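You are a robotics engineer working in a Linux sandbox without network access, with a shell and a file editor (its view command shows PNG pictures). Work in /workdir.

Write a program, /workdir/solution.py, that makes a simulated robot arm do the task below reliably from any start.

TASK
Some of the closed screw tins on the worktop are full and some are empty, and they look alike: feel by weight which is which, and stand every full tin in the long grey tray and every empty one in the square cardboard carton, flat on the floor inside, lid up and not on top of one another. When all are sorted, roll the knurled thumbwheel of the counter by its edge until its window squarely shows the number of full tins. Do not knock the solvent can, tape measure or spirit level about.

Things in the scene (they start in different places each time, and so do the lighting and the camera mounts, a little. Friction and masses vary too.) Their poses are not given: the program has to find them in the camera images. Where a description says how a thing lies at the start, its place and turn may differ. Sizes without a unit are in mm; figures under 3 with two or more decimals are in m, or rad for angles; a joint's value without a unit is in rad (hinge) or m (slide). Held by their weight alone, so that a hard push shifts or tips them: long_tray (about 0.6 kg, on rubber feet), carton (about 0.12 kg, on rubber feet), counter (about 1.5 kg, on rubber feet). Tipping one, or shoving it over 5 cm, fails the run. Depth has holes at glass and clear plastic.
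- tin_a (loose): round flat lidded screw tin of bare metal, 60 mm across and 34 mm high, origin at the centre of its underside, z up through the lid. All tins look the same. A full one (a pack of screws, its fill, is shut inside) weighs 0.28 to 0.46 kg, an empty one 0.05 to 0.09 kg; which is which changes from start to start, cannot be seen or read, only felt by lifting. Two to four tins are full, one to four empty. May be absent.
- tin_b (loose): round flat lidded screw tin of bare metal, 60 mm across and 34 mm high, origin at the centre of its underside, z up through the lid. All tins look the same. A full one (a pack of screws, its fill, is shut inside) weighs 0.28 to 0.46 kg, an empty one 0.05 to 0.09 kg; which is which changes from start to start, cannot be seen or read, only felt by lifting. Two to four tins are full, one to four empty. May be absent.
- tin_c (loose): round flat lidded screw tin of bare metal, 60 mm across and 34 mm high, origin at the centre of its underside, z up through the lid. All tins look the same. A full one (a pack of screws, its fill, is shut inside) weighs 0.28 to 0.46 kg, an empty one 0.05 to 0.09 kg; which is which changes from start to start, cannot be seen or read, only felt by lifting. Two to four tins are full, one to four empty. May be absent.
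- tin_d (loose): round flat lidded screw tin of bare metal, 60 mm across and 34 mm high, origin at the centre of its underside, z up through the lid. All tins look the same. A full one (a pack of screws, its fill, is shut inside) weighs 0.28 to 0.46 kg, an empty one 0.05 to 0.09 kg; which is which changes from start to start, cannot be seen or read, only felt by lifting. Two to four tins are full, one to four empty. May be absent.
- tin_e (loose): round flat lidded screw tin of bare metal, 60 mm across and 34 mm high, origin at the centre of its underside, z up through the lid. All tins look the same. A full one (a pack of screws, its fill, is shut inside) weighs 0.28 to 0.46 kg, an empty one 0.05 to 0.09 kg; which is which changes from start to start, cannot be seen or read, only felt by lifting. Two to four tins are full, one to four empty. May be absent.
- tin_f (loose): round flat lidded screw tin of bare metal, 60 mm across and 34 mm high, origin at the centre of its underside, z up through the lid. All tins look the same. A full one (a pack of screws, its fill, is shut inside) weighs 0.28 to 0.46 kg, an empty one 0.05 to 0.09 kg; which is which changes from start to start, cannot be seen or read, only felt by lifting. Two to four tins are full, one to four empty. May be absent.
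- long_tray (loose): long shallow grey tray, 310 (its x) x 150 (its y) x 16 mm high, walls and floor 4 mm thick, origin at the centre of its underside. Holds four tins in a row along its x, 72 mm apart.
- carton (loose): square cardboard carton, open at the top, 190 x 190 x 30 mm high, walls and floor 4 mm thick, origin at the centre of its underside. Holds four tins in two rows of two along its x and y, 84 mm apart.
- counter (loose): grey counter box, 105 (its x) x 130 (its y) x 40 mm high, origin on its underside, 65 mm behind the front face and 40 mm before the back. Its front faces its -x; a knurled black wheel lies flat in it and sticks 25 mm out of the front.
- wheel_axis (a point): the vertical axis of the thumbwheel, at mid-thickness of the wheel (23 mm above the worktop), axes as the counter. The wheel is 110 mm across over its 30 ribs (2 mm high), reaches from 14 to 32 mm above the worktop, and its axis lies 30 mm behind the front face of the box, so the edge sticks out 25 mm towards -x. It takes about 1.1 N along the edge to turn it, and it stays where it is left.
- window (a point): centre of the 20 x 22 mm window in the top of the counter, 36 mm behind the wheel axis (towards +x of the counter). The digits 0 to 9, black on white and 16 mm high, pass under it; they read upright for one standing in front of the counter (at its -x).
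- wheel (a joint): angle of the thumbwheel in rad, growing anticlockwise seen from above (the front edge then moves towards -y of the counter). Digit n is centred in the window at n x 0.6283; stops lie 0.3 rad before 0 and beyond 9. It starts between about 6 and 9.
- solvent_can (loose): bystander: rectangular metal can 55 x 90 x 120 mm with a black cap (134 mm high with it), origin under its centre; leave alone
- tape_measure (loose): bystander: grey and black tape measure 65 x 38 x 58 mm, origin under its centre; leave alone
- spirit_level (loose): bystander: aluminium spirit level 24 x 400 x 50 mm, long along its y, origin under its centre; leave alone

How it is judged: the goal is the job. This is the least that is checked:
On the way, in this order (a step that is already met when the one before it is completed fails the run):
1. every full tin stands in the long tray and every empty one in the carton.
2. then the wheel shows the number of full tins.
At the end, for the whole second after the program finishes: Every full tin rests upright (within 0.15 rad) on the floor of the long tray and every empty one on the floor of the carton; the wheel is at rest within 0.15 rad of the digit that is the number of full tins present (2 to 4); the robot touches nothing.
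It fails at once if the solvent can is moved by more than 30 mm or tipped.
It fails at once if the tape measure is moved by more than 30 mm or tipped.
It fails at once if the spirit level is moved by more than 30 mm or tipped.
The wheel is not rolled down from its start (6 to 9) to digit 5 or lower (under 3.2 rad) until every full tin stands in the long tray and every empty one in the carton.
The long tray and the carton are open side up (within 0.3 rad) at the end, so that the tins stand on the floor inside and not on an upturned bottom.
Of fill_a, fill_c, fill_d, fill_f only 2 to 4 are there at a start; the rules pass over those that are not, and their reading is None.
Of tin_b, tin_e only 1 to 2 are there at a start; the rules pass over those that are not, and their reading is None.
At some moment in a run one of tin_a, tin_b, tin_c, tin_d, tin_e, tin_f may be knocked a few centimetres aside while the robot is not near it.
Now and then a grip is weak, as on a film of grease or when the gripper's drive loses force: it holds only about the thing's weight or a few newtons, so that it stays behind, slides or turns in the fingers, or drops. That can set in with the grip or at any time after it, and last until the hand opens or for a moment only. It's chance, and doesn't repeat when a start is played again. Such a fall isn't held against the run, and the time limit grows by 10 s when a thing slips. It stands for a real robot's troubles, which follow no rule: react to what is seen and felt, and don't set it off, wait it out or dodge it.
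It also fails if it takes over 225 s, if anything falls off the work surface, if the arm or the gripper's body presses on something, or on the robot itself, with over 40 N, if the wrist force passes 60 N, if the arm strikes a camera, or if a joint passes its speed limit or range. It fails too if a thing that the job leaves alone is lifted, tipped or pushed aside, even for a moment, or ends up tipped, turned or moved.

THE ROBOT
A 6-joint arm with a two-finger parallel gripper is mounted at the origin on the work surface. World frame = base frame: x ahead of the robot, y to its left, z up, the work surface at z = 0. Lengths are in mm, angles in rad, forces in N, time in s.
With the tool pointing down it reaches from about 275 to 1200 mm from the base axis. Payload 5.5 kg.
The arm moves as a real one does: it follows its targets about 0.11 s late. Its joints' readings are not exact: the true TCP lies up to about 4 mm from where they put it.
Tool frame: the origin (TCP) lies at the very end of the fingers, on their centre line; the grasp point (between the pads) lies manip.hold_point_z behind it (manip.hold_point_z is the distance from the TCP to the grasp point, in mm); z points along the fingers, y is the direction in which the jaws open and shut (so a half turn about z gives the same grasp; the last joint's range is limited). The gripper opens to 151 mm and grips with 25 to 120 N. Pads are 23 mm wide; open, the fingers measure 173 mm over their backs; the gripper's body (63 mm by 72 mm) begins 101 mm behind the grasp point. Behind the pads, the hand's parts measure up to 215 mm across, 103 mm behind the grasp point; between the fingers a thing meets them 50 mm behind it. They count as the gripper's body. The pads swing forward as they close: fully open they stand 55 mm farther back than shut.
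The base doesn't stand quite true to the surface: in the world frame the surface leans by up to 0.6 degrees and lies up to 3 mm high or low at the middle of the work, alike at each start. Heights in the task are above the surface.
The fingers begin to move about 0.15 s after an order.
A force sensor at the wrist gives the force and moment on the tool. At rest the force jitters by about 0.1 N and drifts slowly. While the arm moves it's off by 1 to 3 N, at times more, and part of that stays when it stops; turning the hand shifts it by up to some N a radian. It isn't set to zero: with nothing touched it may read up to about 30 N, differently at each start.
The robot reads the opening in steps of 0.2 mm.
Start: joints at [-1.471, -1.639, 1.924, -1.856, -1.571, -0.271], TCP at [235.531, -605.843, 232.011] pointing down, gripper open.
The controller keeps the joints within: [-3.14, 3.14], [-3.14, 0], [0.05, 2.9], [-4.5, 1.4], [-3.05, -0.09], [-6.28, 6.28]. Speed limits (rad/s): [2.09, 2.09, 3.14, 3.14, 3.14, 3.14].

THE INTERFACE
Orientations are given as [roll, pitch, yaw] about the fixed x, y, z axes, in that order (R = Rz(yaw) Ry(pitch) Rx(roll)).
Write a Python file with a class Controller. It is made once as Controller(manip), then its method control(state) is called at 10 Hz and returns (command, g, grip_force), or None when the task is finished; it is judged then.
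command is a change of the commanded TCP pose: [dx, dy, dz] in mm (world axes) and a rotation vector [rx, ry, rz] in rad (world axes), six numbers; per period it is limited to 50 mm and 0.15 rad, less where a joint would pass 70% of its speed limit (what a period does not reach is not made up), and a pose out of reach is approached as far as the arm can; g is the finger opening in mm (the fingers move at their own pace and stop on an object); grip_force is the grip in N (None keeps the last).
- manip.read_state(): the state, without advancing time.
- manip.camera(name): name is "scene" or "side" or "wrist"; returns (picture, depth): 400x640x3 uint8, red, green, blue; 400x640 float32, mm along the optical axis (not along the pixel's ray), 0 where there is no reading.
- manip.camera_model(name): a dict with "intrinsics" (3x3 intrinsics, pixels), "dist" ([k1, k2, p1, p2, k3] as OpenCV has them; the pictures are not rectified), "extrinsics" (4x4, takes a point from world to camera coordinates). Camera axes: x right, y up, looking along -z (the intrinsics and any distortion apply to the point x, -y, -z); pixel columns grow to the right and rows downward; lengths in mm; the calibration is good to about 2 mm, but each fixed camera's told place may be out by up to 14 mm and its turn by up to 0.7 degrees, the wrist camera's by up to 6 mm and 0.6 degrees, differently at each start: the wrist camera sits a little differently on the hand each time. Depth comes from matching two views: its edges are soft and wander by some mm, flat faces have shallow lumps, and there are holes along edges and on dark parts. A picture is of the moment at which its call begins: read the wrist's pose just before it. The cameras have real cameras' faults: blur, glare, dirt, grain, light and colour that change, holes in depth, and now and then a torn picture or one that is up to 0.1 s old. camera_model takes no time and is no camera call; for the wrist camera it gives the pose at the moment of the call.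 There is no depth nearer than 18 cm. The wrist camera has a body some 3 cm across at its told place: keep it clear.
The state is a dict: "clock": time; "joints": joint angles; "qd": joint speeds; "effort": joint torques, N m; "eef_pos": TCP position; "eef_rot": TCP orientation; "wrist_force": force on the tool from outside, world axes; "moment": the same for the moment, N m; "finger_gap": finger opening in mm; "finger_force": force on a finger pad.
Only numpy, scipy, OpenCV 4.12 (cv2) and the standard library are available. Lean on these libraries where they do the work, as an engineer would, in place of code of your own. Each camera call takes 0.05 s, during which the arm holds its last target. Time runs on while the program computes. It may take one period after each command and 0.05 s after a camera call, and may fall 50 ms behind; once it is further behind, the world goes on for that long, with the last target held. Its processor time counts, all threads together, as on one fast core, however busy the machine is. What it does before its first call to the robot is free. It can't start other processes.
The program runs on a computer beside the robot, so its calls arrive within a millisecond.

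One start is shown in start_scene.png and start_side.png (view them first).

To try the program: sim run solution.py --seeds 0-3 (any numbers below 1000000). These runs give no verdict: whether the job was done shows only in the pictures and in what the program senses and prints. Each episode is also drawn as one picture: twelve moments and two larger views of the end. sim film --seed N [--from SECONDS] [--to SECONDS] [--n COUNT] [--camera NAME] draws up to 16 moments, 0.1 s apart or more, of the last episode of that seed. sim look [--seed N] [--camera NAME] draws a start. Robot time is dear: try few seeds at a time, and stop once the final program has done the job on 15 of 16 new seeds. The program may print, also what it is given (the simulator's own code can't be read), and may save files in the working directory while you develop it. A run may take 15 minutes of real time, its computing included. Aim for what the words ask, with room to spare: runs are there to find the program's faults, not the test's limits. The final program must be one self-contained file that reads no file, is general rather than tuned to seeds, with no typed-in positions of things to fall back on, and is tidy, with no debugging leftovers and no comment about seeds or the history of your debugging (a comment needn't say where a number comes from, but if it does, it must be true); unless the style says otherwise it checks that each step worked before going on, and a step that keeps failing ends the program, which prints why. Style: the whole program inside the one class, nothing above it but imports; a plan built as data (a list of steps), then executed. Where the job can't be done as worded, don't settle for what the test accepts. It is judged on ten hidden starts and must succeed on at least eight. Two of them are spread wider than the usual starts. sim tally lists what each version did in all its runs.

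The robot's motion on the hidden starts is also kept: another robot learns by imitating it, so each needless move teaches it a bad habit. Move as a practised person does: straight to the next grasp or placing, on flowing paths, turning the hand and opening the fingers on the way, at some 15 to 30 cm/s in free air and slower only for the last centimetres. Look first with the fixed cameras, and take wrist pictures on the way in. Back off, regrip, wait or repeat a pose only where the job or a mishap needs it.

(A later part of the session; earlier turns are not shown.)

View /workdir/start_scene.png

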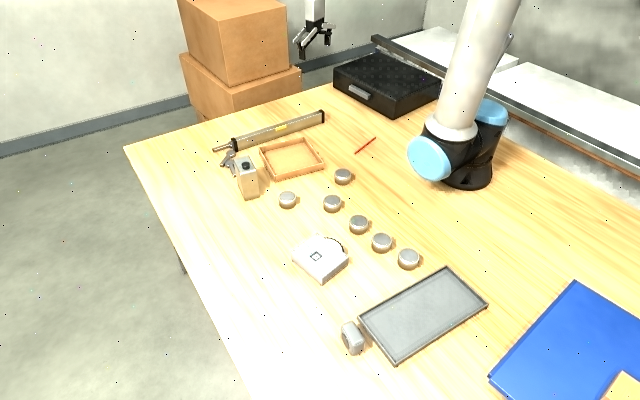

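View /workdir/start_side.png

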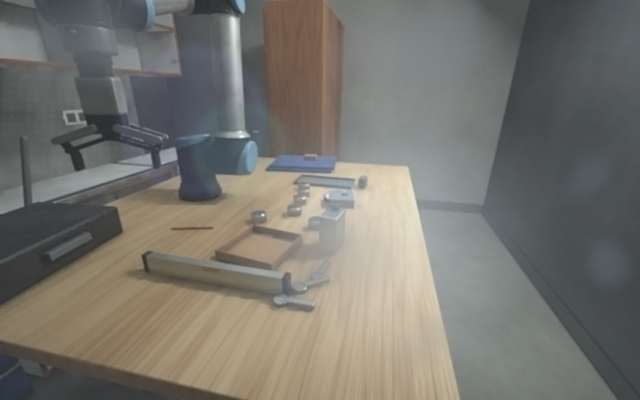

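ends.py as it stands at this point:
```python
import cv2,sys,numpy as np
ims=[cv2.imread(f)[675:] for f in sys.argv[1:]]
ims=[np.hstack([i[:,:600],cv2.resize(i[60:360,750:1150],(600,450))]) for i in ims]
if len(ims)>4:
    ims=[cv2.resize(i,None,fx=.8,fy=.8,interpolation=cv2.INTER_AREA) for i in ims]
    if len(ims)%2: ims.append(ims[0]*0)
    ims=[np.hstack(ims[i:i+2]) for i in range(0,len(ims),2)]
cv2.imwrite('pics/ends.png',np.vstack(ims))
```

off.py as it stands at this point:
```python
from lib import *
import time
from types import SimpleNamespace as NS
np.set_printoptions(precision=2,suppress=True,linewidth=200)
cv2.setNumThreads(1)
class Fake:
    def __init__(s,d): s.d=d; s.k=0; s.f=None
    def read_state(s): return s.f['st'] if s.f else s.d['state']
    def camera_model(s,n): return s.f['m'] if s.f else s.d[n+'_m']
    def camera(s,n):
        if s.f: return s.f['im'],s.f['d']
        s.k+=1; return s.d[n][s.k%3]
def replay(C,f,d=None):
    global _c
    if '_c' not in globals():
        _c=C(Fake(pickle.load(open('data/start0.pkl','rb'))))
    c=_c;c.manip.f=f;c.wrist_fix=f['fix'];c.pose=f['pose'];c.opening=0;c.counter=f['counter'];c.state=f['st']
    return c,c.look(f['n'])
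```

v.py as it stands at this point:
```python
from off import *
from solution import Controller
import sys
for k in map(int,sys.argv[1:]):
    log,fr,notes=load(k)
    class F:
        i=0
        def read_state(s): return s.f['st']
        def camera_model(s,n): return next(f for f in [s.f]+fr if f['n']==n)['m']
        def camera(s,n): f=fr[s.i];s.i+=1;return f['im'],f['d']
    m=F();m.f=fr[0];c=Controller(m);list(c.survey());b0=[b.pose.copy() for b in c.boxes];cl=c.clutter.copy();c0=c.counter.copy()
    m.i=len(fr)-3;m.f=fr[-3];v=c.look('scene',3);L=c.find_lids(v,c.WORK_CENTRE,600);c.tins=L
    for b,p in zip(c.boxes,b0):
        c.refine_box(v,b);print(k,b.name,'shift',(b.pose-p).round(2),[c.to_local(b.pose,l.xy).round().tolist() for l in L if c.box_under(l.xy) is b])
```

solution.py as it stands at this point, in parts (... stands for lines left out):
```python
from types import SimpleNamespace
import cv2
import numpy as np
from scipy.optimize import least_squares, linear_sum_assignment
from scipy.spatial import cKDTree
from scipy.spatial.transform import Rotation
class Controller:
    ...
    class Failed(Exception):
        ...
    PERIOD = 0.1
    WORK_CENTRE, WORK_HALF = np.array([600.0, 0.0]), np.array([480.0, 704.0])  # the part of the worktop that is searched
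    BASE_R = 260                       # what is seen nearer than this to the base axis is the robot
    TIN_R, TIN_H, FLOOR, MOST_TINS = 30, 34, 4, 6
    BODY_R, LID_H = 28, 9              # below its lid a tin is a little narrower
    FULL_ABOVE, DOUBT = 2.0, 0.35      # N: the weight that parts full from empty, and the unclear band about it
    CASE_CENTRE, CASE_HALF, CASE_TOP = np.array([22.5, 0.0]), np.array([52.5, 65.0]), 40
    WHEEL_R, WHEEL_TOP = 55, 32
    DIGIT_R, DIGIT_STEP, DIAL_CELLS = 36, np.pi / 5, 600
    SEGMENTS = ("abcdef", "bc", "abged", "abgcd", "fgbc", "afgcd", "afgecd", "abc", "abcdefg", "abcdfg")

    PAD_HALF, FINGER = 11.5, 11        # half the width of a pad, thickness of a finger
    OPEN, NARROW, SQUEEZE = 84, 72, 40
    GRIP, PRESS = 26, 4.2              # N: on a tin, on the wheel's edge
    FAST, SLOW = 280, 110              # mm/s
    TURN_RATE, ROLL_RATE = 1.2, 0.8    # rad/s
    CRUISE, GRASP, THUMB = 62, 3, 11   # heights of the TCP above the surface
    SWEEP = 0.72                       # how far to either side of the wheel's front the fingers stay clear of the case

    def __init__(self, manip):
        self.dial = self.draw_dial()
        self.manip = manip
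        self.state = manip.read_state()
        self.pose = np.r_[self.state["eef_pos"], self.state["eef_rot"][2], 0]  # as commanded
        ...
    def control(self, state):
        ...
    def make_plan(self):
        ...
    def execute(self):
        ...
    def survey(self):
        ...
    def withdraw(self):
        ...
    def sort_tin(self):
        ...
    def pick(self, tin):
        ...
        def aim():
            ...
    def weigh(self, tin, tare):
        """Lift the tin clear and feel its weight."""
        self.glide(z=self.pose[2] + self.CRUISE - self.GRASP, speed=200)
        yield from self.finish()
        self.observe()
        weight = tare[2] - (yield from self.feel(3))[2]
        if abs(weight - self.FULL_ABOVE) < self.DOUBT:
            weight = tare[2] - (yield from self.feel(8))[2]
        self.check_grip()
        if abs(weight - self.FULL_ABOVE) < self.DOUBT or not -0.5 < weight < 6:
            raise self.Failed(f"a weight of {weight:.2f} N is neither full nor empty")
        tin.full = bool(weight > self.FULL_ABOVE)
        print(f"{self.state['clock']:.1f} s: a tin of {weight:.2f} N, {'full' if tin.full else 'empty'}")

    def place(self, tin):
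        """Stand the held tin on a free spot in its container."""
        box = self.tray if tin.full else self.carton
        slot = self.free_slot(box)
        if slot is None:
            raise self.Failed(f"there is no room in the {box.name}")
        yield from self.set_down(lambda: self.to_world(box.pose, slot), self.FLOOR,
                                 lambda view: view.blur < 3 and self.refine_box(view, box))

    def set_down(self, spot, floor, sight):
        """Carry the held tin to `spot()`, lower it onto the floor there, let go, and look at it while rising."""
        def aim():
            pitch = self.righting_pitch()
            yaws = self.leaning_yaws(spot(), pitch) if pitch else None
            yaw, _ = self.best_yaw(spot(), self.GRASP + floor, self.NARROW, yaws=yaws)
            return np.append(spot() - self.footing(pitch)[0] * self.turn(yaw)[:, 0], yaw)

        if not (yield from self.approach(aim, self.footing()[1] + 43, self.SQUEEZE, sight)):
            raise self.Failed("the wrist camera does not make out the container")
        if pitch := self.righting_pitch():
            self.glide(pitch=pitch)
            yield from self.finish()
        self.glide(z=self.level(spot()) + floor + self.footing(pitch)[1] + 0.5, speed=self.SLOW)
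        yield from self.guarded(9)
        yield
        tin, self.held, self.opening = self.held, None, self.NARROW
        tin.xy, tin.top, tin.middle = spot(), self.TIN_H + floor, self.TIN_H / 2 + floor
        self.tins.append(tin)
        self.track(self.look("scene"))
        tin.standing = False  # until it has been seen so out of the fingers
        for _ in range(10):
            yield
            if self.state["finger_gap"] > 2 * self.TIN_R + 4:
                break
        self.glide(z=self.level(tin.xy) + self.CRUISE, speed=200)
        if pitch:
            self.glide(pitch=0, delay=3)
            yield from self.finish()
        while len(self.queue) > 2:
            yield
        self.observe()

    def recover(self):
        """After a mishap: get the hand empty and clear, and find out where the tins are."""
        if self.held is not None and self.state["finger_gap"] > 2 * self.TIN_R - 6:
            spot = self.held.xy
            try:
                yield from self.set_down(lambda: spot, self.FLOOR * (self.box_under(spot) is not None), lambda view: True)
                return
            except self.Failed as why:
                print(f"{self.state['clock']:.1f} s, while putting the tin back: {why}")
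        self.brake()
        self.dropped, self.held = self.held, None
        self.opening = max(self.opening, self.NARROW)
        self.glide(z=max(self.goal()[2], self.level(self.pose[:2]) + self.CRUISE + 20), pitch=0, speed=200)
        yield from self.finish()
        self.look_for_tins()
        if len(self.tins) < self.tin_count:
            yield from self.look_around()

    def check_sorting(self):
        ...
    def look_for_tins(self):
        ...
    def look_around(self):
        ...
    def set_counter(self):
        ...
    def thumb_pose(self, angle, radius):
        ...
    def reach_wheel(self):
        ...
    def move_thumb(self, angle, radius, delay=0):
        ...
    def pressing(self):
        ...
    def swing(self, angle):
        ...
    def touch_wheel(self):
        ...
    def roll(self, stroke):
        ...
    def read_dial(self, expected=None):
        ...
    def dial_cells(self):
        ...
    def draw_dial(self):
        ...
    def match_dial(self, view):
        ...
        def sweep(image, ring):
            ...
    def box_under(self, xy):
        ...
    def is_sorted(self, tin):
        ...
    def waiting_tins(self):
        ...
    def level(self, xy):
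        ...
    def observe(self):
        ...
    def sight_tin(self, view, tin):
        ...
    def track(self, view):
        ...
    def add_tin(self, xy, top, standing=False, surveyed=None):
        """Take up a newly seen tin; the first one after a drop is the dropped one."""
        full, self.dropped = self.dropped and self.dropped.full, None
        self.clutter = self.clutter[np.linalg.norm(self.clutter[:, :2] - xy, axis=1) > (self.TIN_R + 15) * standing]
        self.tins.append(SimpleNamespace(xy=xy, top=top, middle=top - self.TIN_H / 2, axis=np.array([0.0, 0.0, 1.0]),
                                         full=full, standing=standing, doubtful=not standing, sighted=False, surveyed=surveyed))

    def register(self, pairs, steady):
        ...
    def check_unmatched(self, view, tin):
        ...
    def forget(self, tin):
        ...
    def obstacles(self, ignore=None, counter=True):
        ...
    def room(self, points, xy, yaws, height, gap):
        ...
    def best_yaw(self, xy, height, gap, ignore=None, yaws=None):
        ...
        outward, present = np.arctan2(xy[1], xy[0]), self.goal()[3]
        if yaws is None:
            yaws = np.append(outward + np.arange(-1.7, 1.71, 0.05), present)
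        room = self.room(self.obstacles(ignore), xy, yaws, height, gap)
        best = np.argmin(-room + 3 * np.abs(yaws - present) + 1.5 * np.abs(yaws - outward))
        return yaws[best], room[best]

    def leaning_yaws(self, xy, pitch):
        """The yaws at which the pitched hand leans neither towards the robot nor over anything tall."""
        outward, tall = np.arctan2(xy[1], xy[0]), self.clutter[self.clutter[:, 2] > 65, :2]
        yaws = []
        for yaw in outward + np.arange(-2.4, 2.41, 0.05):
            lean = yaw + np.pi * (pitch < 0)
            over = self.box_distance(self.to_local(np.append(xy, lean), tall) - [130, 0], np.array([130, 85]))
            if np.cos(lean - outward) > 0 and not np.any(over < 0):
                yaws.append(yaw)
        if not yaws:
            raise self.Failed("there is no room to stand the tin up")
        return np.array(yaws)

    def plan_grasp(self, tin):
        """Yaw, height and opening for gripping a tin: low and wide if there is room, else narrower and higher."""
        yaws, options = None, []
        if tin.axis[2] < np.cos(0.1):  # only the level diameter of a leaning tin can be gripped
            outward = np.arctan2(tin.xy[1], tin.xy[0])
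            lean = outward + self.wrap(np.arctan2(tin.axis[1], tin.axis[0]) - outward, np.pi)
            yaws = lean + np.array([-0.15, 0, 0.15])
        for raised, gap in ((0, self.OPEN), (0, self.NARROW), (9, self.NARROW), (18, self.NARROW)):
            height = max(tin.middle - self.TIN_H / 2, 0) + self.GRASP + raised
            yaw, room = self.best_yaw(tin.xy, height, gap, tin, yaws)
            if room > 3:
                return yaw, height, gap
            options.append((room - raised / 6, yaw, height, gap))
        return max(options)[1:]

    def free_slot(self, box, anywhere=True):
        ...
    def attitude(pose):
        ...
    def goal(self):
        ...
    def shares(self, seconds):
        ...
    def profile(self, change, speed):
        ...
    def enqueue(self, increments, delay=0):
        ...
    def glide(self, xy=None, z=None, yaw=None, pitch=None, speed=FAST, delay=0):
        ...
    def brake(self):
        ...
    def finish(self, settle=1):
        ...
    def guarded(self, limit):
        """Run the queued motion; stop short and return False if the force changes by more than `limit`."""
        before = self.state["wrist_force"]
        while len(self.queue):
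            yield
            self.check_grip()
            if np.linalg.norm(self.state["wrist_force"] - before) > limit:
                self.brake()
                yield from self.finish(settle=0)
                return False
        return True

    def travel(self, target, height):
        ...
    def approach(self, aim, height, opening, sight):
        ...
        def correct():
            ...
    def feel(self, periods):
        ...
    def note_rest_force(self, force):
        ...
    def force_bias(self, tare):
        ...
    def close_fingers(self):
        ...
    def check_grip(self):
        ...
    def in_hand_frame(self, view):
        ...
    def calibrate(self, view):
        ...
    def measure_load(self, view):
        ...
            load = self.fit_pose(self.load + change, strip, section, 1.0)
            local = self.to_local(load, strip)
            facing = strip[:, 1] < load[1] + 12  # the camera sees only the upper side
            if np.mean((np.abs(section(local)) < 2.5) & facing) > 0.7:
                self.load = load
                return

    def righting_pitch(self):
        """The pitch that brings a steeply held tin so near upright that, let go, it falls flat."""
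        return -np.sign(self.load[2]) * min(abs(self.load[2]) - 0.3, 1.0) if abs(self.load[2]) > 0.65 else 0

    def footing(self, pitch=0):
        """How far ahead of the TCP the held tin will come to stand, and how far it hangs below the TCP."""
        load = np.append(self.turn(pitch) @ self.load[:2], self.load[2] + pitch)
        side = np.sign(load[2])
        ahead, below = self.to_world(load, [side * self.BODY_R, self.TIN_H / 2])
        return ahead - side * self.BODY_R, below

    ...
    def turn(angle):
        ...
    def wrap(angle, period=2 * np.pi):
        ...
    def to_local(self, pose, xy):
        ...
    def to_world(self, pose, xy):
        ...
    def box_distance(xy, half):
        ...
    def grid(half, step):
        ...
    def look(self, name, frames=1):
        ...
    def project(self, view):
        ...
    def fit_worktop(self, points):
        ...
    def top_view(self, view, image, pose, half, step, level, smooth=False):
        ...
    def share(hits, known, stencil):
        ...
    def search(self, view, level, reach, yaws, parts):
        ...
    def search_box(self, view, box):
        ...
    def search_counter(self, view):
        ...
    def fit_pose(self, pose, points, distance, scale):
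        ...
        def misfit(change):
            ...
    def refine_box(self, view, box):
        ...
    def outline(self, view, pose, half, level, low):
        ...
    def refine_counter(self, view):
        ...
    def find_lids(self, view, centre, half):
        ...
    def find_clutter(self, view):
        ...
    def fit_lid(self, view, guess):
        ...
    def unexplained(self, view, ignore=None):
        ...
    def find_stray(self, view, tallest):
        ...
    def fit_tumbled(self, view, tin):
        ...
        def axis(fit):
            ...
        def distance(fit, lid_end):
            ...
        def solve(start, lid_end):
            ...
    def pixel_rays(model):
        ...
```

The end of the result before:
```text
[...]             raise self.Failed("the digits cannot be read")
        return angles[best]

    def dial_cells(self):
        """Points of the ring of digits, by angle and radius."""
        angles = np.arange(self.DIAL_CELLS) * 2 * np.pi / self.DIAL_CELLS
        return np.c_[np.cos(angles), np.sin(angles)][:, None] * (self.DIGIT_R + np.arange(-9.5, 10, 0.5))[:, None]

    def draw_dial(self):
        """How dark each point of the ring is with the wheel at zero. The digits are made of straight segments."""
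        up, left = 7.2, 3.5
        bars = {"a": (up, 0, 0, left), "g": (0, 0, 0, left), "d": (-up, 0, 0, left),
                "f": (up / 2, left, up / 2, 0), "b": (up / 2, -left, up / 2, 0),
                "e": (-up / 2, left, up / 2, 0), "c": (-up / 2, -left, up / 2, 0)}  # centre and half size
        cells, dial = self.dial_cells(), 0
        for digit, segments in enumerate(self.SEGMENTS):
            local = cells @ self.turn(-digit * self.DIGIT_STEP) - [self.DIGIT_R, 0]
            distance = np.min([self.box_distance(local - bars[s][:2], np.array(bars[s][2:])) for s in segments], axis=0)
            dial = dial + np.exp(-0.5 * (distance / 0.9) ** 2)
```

```bash
cd /workdir; for s in 7 20 21; do sim film --seed $s --n 16 --camera wrist --from 20 --to 72 ; done; python3 ends.py pics/film_30_*.png
```

View /workdir/pics/ends.png

```text
picture: /workdir/pics/part_4_7.png
picture: /workdir/pics/part_5_20.png
picture: /workdir/pics/part_6_21.png
```

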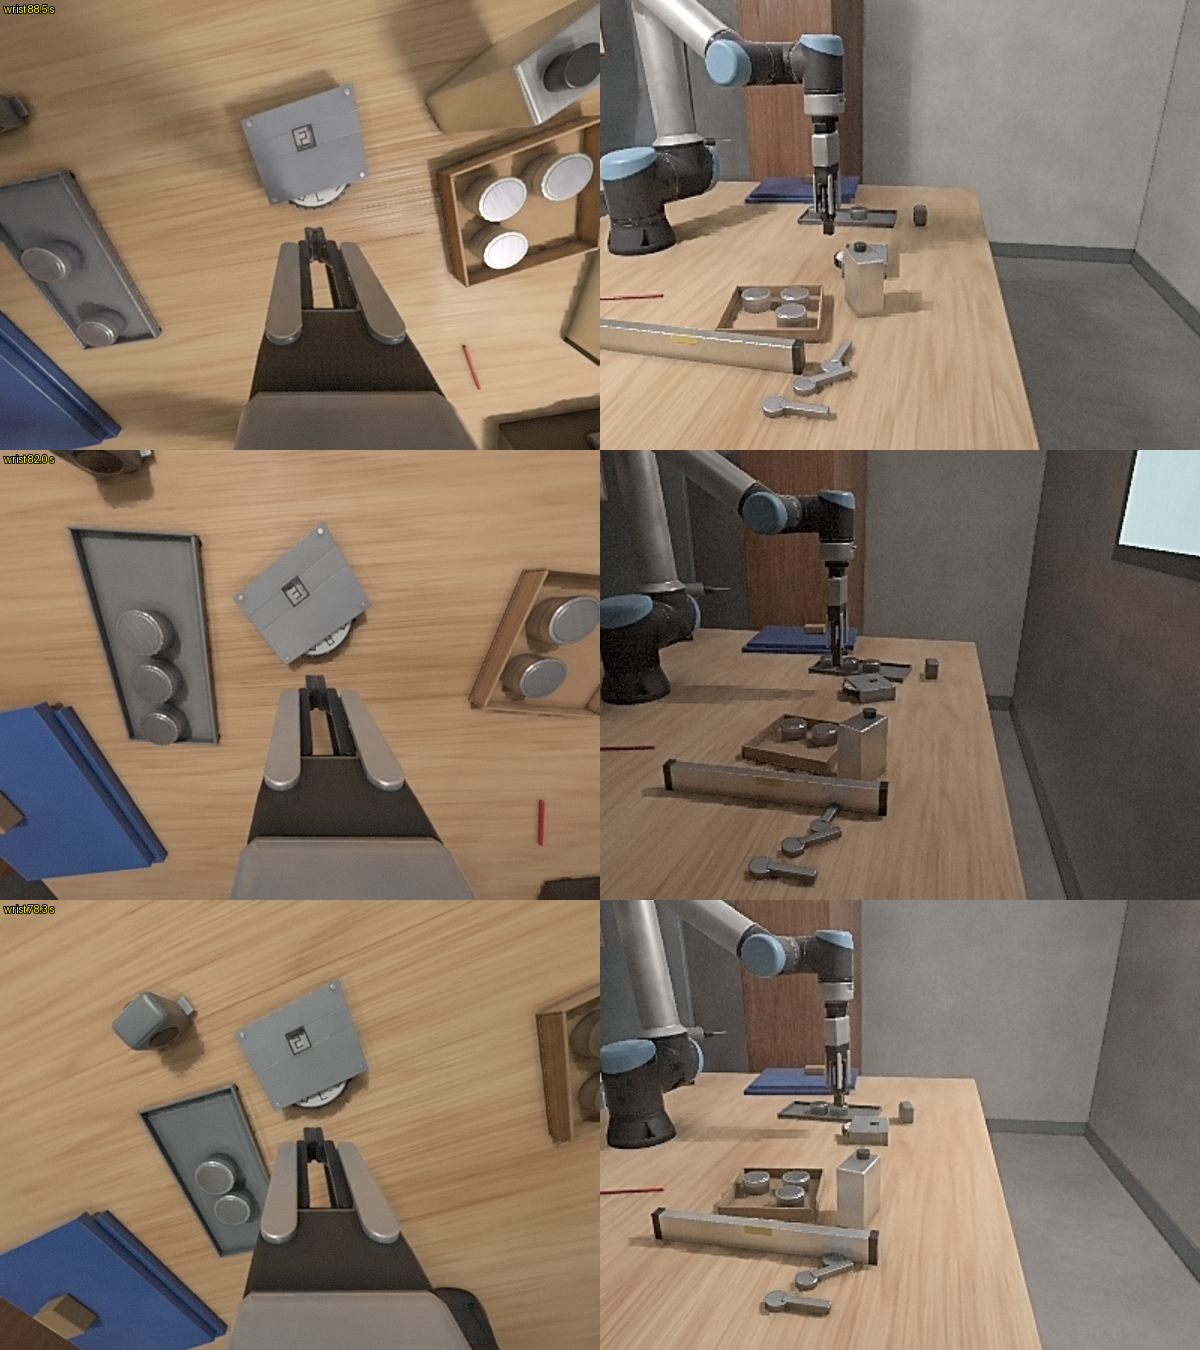

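```bash
cd /workdir; cat > inv.py <<'E'
class Controller(Dev):
    n=0; flip=False
    def make_plan(s): return [("a",s.sort_tin,5),("b",s.again,3)]+[("w",s.withdraw,1)]
    def again(s):
        s.first.full=None; s.tins=[t for t in s.tins]
        tare=yield from s.pick(s.first); yield from s.weigh(s.first,tare)
        print('   INV',s.state['clock'],s.state['finger_gap'],s.load)
        for i in range(3): s.look('wrist')
        yield from s.place(s.first)
    def place(s,tin):
        s.n+=1; s.first=tin
        if s.n==1:
            print('   UP',s.state['finger_gap'])
            p=1.15;y=.3;spot=np.array([380.,40.])
            s.glide(xy=spot,yaw=y,z=75); yield from s.finish()
            s.glide(pitch=p); yield from s.finish()
            s.glide(z=s.level(spot)+s.footing(p)[1]+2,speed=80); yield from s.finish()
            s.opening=84
            for i in range(8): yield
            s.glide(z=100); yield from s.finish(); s.opening=40
            s.glide(pitch=0); yield from s.finish(); s.check_grip()
        if s.n==2: s.load[2]*=-1
        yield from super().place(tin)
E
python3 mkdev.py inv.py; sim run dev.py --seeds 4
```

```text
seed 4: ran (11.43 s, 0.28 s of it while the program computed)
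  peaks (forces smoothed over 0.04 s; joint_speed as a share of its limit): {'wrist_N': 42.57, 'joint_speed': 0.46}
  printed:
    5.5 s: a tin of 0.82 N, empty
       UP 59.511
    run 15 fix [-2.3 -0.9 -4.2] [-1.1 -6.3] n 5 0
      final [503. 206.] 34.8  final [509. 111.] 34.5
seed 4 drawn, picture: /workdir/pics/film_31_4.png
1 run
```

```bash
cd /workdir; python3 - <<'E'
from off import *
log=pickle.load(open('data/run15.pkl','rb'))[0]
for l in log[-32:]: print(round(l['clock'],1),l['eef_pos'].round(),l['cmd'][3:],(l['wrist_force']-log[0]['wrist_force']).round(1),round(l['finger_gap'],1),round(l['finger_force'],1),l['g'])
E
```

```text
6.9 [387.  14.  73.] [0.18 0.  ] [ 2.4  0.4 -0.6] 59.5 27.7 40
7.0 [384.  25.  74.] [0.25 0.  ] [ 3.5  0.1 -0.3] 59.5 27.7 40
7.1 [382.  33.  74.] [0.29 0.  ] [ 2.2  0.2 -1.4] 59.5 27.7 40
7.2 [380.  38.  75.] [0.3 0. ] [ 2.6 -0.1 -0.6] 59.5 27.7 40
7.3 [380.  40.  75.] [0.3 0. ] [ 2.7 -0.2 -0.6] 59.5 27.7 40
7.4 [380.  40.  75.] [0.3  0.01] [ 2.  -0.5 -0.8] 59.5 27.7 40
7.5 [380.  40.  75.] [0.3  0.05] [ 1.1 -1.  -0.5] 59.5 27.7 40
7.6 [379.  40.  75.] [0.3  0.12] [ 0.6 -0.9 -0.7] 59.5 27.7 40
7.7 [379.  40.  75.] [0.3  0.23] [ 1.7 -0.8 -0. ] 59.5 27.7 40
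7.8 [379.  40.  75.] [0.3  0.34] [ 2.3 -1.   0.3] 59.5 27.7 40
7.9 [380.  40.  75.] [0.3  0.46] [ 4.5 -0.4  0.1] 59.5 27.7 40
8.0 [380.  40.  75.] [0.3  0.57] [ 2.7  0.6 -0.5] 59.5 27.7 40
8.1 [380.  40.  75.] [0.3  0.69] [ 2.7 -0.8 -1. ] 59.5 27.7 40
8.2 [380.  40.  75.] [0.3 0.8] [ 3.  -1.1 -0.8] 59.5 27.7 40
8.3 [380.  40.  75.] [0.3  0.92] [ 3.3  0.2 -0.1] 59.5 27.7 40
8.4 [380.  40.  75.] [0.3  1.03] [ 2.5 -0.2 -1.4] 59.5 27.7 40
8.5 [380.  40.  75.] [0.3 1.1] [ 2.8  0.3 -1.7] 59.5 27.8 40
8.6 [380.  40.  75.] [0.3  1.14] [ 3.  -0.5 -2.9] 59.5 27.8 40
8.7 [380.  40.  75.] [0.3  1.15] [ 3.4 -0.1 -2.5] 59.5 27.8 40
8.8 [380.  40.  75.] [0.3  1.15] [ 3.1 -0.  -1.7] 59.5 27.8 40
8.9 [380.  40.  75.] [0.3  1.15] [ 2.8 -0.3 -1.2] 59.5 27.8 40
9.0 [380.  40.  74.] [0.3  1.15] [ 2.9 -0.4 -1.3] 59.5 27.8 40
9.1 [380.  40.  72.] [0.3  1.15] [ 2.9 -0.2 -0.4] 59.5 27.8 40
9.2 [380.  40.  68.] [0.3  1.15] [ 2.3  0.2 -0.6] 59.5 27.8 40
9.3 [380.  40.  62.] [0.3  1.15] [ 3.4 -0.5 -1.8] 59.5 27.8 40
9.4 [380.  40.  55.] [0.3  1.15] [ 2.7 -0.1 -1.1] 59.5 27.8 40
9.5 [380.  40.  48.] [0.3  1.15] [ 3.1 -0.1 -1. ] 59.5 27.8 40
9.6 [380.  40.  41.] [0.3  1.15] [ 3.1 -0.4 -0.9] 59.5 27.8 40
9.7 [380.  40.  35.] [0.3  1.15] [ 2.8 -0.3 -1.2] 59.5 27.8 40
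9.8 [380.  40.  31.] [0.3  1.15] [ 3.3 -0.3  1.7] 59.5 29.4 40
9.9 [380.  40.  29.] [0.3  1.15] [ 0.4  0.2 32.7] 59.5 44.2 40
10.0 [379.  40.  29.] [0.3  1.15] [ 0.   0.3 40.6] 59.5 48.2 40
```

```bash
cd /workdir; python3 - <<'E'
s=open('solution.py').read()
def rep(a,b,n=1):
    global s
    assert s.count(a)==n,(a,s.count(a)); s=s.replace(a,b)
rep("[side * self.BODY_R, self.TIN_H / 2])\n        return ahead - side * self.BODY_R, below","[side * self.TIN_R, self.TIN_H / 2])\n        return ahead - side * self.TIN_R, below")
rep("self.footing(pitch)[1] + 0.5, speed","self.footing(pitch)[1] + (3 if pitch else 0.8), speed")
open('solution.py','w').write(s)
E
sed -i 's/footing(p)\[1\]+2/footing(p)[1]+5/' inv.py; python3 mkdev.py inv.py; sim run dev.py --seeds 4
```

```text
seed 4: ran (27.19 s, 0.64 s of it while the program computed)
  peaks (forces smoothed over 0.04 s; joint_speed as a share of its limit): {'wrist_N': 8.76, 'joint_speed': 0.48}
  printed:
    5.8 s: a tin of 0.92 N, empty
       UP 59.272000000000006
       new 13.2 wrist [345.  38.] 34 True
    13.2 s, a: the tin has slipped from the fingers
    16.6 s: a tin of 0.48 N, empty
    23.1 s: a tin of 1.11 N, empty
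       INV 23.15 58.316 [ -1.24512672 -13.17454414   0.01702043]
    Done.
    run 16 fix [-2.3 -1.  -3.8] [-2.2 -7.9] n 5 0
      final [502. 205.] 35.6  final [449.  21.] 34.4  final [('carton', [-38.0, 36.0])] 39.3  final [509. 108.] 34.4  final [537. -56.] 33.7
seed 4 drawn, picture: /workdir/pics/film_32_4.png
1 run
```

```bash
cd /workdir; sed -i 's/p=1.15;y=.3;spot=np.array(\[380.,40.\])/p=-1.25;y=1.9;spot=np.array([390.,-20.])/' inv.py; python3 mkdev.py inv.py; sim run dev.py --seeds 1
```

```text
seed 1: ran (33.87 s, 0.47 s of it while the program computed)
  peaks (forces smoothed over 0.04 s; joint_speed as a share of its limit): {'wrist_N': 8.72, 'joint_speed': 0.42}
  printed:
    5.8 s: a tin of 0.72 N, empty
       UP 58.316
       new 14.8 wrist [390. -49.] 59 False
    14.8 s, a: the tin has slipped from the fingers
       tumbled 15.9 True [393. -55.] 60 [ 0.32 -0.95 -0.  ]
       tumbled 18.9 True [393. -53.] 60 [ 0.33 -0.95  0.  ]
    21.5 s: a tin of 0.75 N, empty
    29.8 s: a tin of 1.00 N, empty
       INV 29.8417 58.316 [ -0.20905349 -13.25903012   0.01328234]
    Done.
    run 17 fix [0.5 3.2 1.7] [-13.8  -9.9] n 5 0
      final [436.  65.] 35.0  final [539. 211.] 34.0  final [441. 222.] 34.1  final [500. -93.] 33.9  final [('carton', [-36.0, 43.0])] 38.5
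seed 1 drawn, picture: /workdir/pics/film_33_1.png
1 run
```

```bash
cd /workdir; cat > v.py <<'E'
from off import *
from solution import Controller
out=[]
def metric(c,v):
    T=c.in_hand_frame(v);T=T[(abs(T[:,1])<18)&(T[:,0]>10)&(T[:,0]<45)&(abs(T[:,2]+15)<25)]
    top=np.percentile(T[:,2],10);r=np.hypot(T[:,0],T[:,1]);d=T[:,2]-top
    return [np.median(r[(d>a)&(d<a+4)]) for a in (3,7,11,15,19,23,27)]
for k in (17,1,2,9,13,12):
  log,fr,notes=load(k);n=0
  for f in fr:
    if f['n']!='wrist' or not 55<f['st']['finger_gap']<61 or f['st']['eef_pos'][2]<58: continue
    if k==17 and 6<f['st']['clock']<28: continue
    n+=1
    if k!=17 and n%3!=1: continue
    c,v=replay(Controller,f);m=np.array(metric(c,v));print(k,round(f['st']['clock'],1),m-m[0],(m[0]-m[3:5].mean()).round(2))
    if k==17:
        T=c.in_hand_frame(v);S=T[(abs(T[:,1])<8)&(abs(T[:,0])<50)]
        im=np.zeros((400,400,3),np.uint8)
        for p in S: cv2.circle(im,(int(200+p[0]*5),int(250+p[2]*5)),1,(255,255,255))
        out.append(np.vstack([im,cv2.resize(f['im'][140:300,265:425,::-1],(400,400))]))
cv2.imwrite('pics/h.png',np.hstack(out[:4]))
E
python3 v.py 2>/dev/null
```

View /workdir/pics/h.png

```text
17 5.4 [ 0.   -0.01 -0.56 -1.16 -1.39 -1.42 -1.53] 1.28
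17 29.5 [ 0.   -0.11 -0.15 -0.18  0.21  0.89  1.08] -0.01
17 29.8 [ 0.   -0.   -0.07 -0.1   0.16  0.82  0.93] -0.03
17 29.9 [ 0.    0.01 -0.03 -0.13  0.23  0.91  1.13] -0.05
17 29.9 [ 0.   -0.05 -0.17 -0.18  0.12  0.8   1.01] 0.03
1 5.5 [ 0.    0.08 -0.36 -1.21 -1.37 -1.39 -1.38] 1.29
1 14.9 [ 0.    0.14 -0.29 -1.15 -1.45 -1.46 -1.39] 1.3
1 27.6 [ 0.   -0.04 -0.48 -1.18 -1.44 -1.53 -1.51] 1.31
1 38.1 [ 0.    0.17 -0.37 -1.17 -1.44 -1.55 -1.6 ] 1.31
2 5.3 [ 0.   -0.01 -0.64 -1.45 -1.73 -1.74 -1.75] 1.59
2 12.6 [ 0.   -0.09 -0.56 -1.31 -1.77 -1.86 -1.76] 1.54
2 25.9 [ 0.   -0.04 -0.65 -1.3  -1.45 -1.49 -1.35] 1.38
2 33.6 [ 0.   -0.01 -0.53 -1.34 -1.67 -1.65 -1.58] 1.5
9 6.5 [ 0.    0.02 -0.5  -1.18 -1.47 -1.52 -1.55] 1.32
9 19.6 [ 0.    0.   -0.53 -1.13 -1.19 -1.22 -1.24] 1.16
9 27.6 [ 0.   -0.09 -0.52 -1.07 -1.39 -1.48 -1.33] 1.23
9 41.1 [ 0.    0.08 -0.54 -1.35 -1.52 -1.64 -1.58] 1.44
13 5.4 [ 0.    0.09 -0.39 -1.11 -1.46 -1.5  -1.55] 1.28
13 12.8 [ 0.    0.08 -0.45 -1.15 -1.6  -1.65 -1.68] 1.37
13 25.5 [ 0.    0.14 -0.33 -0.92 -1.19 -1.26 -1.32] 1.06
13 35.2 [ 0.    0.04 -0.47 -1.19 -1.39 -1.47 -1.57] 1.29
12 5.3 [ 0.    0.05 -0.53 -1.49 -1.7  -1.72 -1.83] 1.59
12 14.1 [ 0.    0.   -0.57 -1.33 -1.57 -1.59 -1.64] 1.45
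12 27.3 [ 0.   -0.07 -0.59 -1.46 -1.78 -1.8  -1.85] 1.62
12 37.0 [ 0.    0.01 -0.66 -1.36 -1.58 -1.61 -1.45] 1.47
```

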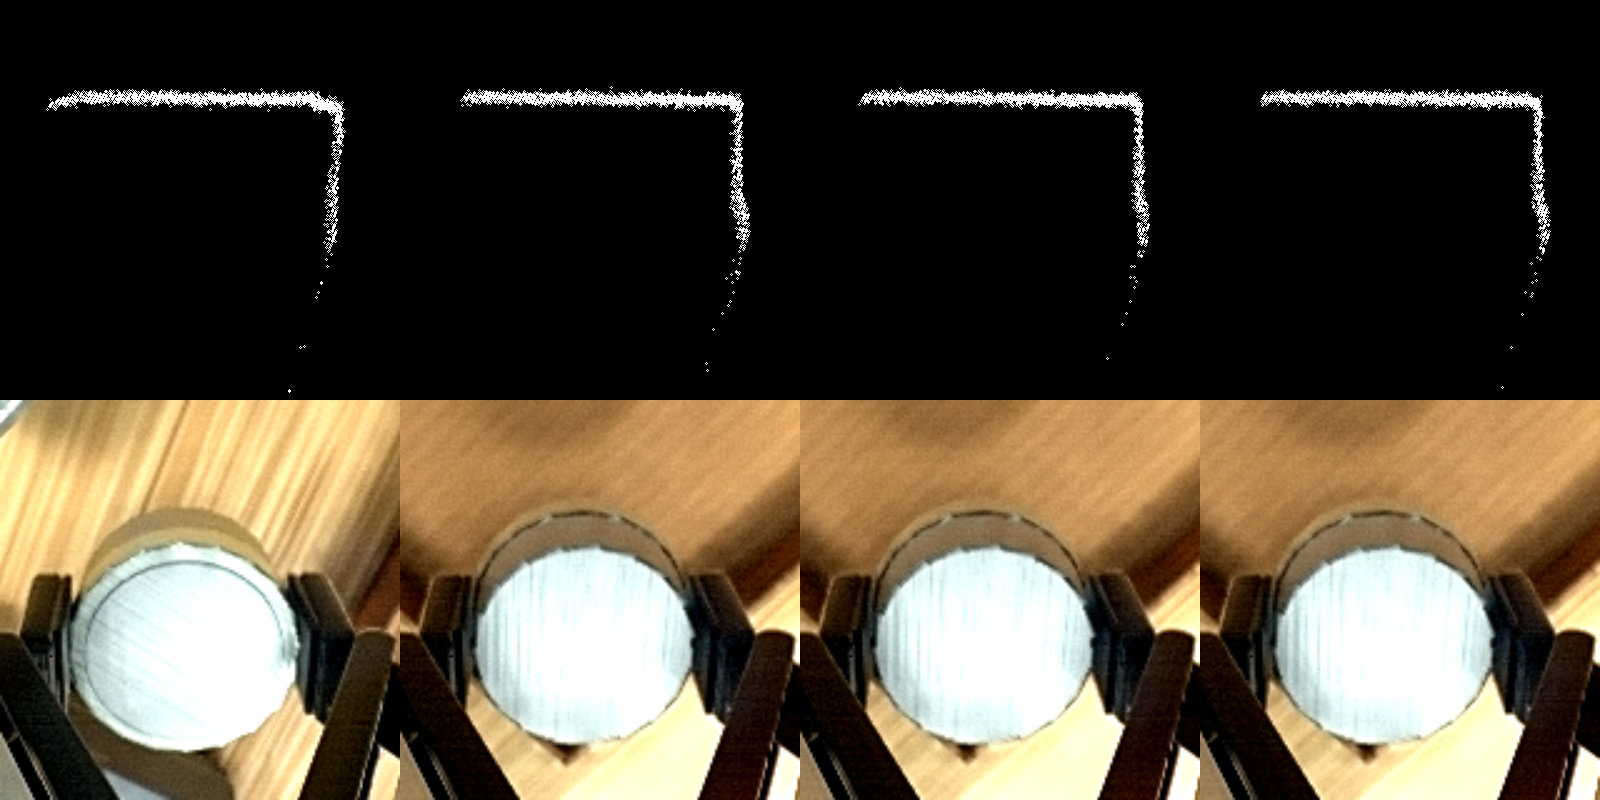

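```bash
cd /workdir; python3 - <<'E'
s=open('solution.py').read()
def rep(a,b,n=1):
    global s
    assert s.count(a)==n,(a,s.count(a)); s=s.replace(a,b)
def between(a,b,new):
    global s
    i=s.index(a);j=s.index(b,i);s=s[:i]+new+s[j:]
rep('''        self.observe()
        weight = tare[2]''','''        tin.lid_down = self.is_lid_down(self.observe())
        weight = tare[2]''')
rep('''        box = self.tray if tin.full else self.carton
        slot = self.free_slot(box)
''','''        if tin.lid_down:
            spot = self.free_ground()
            yield from self.set_down(lambda: spot, 0, lambda view: True)
            raise self.Failed("the tin had fallen lid down; it is now on its side, halfway round")
        box = self.tray if tin.full else self.carton
        slot = self.free_slot(box)
''')
rep("doubtful=not standing, sighted=False,","doubtful=not standing, lid_down=False,\n                                         sighted=False,")
rep('''            yaws = self.leaning_yaws(spot(), pitch) if pitch else None
''','''            yaws = self.leaning_yaws(spot(), pitch) if pitch else None
            if pitch and not len(yaws):
                raise self.Failed("there is no room to lean the hand")
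''')
between("    def leaning_yaws(self","    def plan_grasp",'''    def leaning_yaws(self, xy, pitch):
        """The yaws at which the pitched hand leans neither towards the robot nor onto anything."""
        outward, points = np.arctan2(xy[1], xy[0]), self.obstacles()
        tall = points[(points[:, 2] > 110 * np.cos(pitch) - 12) & (np.linalg.norm(points[:, :2] - xy, axis=1) < 320), :2]
        yaws = []
        for yaw in outward + np.arange(-2.4, 2.41, 0.1):
            lean = yaw + np.pi * (pitch < 0)
            if np.cos(lean - outward) > 0:
                under = self.to_local(np.append(xy, lean), tall) - [170, 0]
                if not np.any(self.box_distance(under, np.array([130, 85])) < 0):
                    yaws.append(yaw)
        return np.array(yaws)

    def free_ground(self):
        """The nearest bare place on the worktop with room to lay a tin on its side."""
        spots = self.pose[:2] + self.grid(320, 40).reshape(-1, 2)
        spots = spots[(np.abs(np.linalg.norm(spots, axis=1) - 520) < 160) & (spots[:, 0] > self.BASE_R)]
        spots = spots[cKDTree(self.obstacles()[:, :2]).query(spots)[0] > 80]
        for spot in sorted(spots, key=lambda xy: np.linalg.norm(xy - self.pose[:2])):
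            if len(self.leaning_yaws(spot, self.LAY_PITCH)) > 2:
                return spot
        raise self.Failed("there is no room to turn the tin over")

''')
rep("    SWEEP = 0.72 ","    LAY_PITCH = -1.25                  # tips a held tin past its balance, with the wrist camera uppermost\n    SWEEP = 0.72 ")
between("    def righting_pitch(self):","    def footing",'''    def is_lid_down(self, view):
        """Whether the held tin's wall is wider at the bottom than at the top."""
        points = self.in_hand_frame(view)
        ahead, below = self.to_local(self.load, points[:, ::2]).T
        radius = np.hypot(ahead, points[:, 1])
        wall = (ahead > 0) & (np.abs(points[:, 1]) < 18) & (np.abs(radius - self.BODY_R) < 4)
        top, bottom = (radius[wall & (np.abs(below - middle) < 4)] for middle in (-10, 10))
        return bool(abs(self.load[2]) < 0.65 and min(len(top), len(bottom)) > 30 and np.median(bottom) > np.median(top) + 0.3)

    def righting_pitch(self):
        """The pitch at which to let go: it brings a steeply held tin so near upright that it falls flat."""
        if self.held.lid_down:
            return self.LAY_PITCH
        return -np.sign(self.load[2]) * min(abs(self.load[2]) - 0.3, 1.0) if abs(self.load[2]) > 0.65 else 0

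''')
rep('''        tin.xy, tin.top, tin.middle = spot(), self.TIN_H + floor, self.TIN_H / 2 + floor
''','''        tin.top = floor + (2 * self.TIN_R if tin.lid_down else self.TIN_H)
        tin.xy, tin.middle, tin.lid_down = spot(), (floor + tin.top) / 2, False
''')
rep('''            spot = self.held.xy
            try:''','''            spot, self.held.lid_down = self.held.xy, False
            try:''')
rep("footing(pitch)[1] + (3 if pitch else 0.8)","footing(pitch)[1] + 0.8 + 3 * abs(pitch)")
rep('''        self.brake()
        self.dropped, self.held = self.held, None''','''        self.brake()
        self.dropped, self.held = self.held or self.dropped, None''')
open('solution.py','w').write(s)
t=open('inv.py').read()
t=t.replace('''[("a",s.sort_tin,5),("b",s.again,3)]''','''[("a",s.sort_tin,5),("b",s.again,1),("c",s.sort_tin,3),("b",s.again,1),("c",s.sort_tin,1)]''')
t=t[:t.index("    def again")]+"    def again(s):\n        s.first.full=None\n        yield\n    def is_lid_down(s,v):\n        r=super().is_lid_down(v); print('   lid down',r); return r\n"+t[t.index("    def place"):]
open('inv.py','w').write(t)
E
cat > v.py <<'E'
from off import *
from solution import Controller
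for k in (17,1,2,3,4,5,6,7,8,9,10,11,12,13,14):
  log,fr,notes=load(k);o=''
  for f in fr:
    if f['n']!='wrist' or not 55<f['st']['finger_gap']<61 or f['st']['eef_pos'][2]<50: continue
    l=min(log,key=lambda l:abs(l['clock']-f['st']['clock']-.15))
    c,v=replay(Controller,f);c.load=l['load'].copy();c.measure_load(v);o+='D' if c.is_lid_down(v) else '.'
  print(k,o)
E
python3 v.py; python3 mkdev.py inv.py; sim run dev.py --seeds 1
```

```text
17 .DDDDD
1 ...............
2 ...............
3 ...............
4 ..................
5 ..................
6 .......................
7 .........
8 ...............
9 ..................
10 ..................
11 ..................
12 ...............
13 ..................
14 .................
seed 1: ran (57.55 s, 0.35 s of it while the program computed)
  peaks (forces smoothed over 0.04 s; joint_speed as a share of its limit): {'wrist_N': 9.23, 'joint_speed': 0.46}
  printed:
       lid down False
    5.7 s: a tin of 0.73 N, empty
       UP 58.316
       new 14.7 wrist [387. -44.] 59 False
    14.7 s, a: the tin has slipped from the fingers
       tumbled 15.8 True [390. -51.] 60 [ 0.31 -0.95 -0.  ]
       tumbled 18.9 True [390. -48.] 60 [ 0.29 -0.96 -0.  ]
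       lid down False
    21.4 s: a tin of 0.74 N, empty
       lid down True
    30.8 s: a tin of 0.99 N, empty
       moved 34.3 scene 0 [553. 221.] [-37.  55.]
       gone 36.5 wrist [ 308. -232.]
       new 36.5 wrist [ 273. -276.] 59 False
    37.1 s, c: the tin had fallen lid down; it is now on its side, halfway round
       tumbled 37.8 True [ 269. -283.] 60 [ 0.64  0.77 -0.01]
       tumbled 41.0 True [ 271. -282.] 60 [ 0.64  0.76 -0.01]
       lid down False
    43.6 s: a tin of 1.12 N, empty
       lid down False
    53.7 s: a tin of 0.74 N, empty
    Done.
    run 18 fix [0.5 3.2 1.2] [-14.7 -11.3] n 5 0
      final [442. 222.] 33.7  final [437.  67.] 34.3  final [503. 265.] 33.9  final [('carton', [-42.0, -43.0])] 36.6  final [499. -94.] 32.6
seed 1 drawn, picture: /workdir/pics/film_34_1.png
1 run
```

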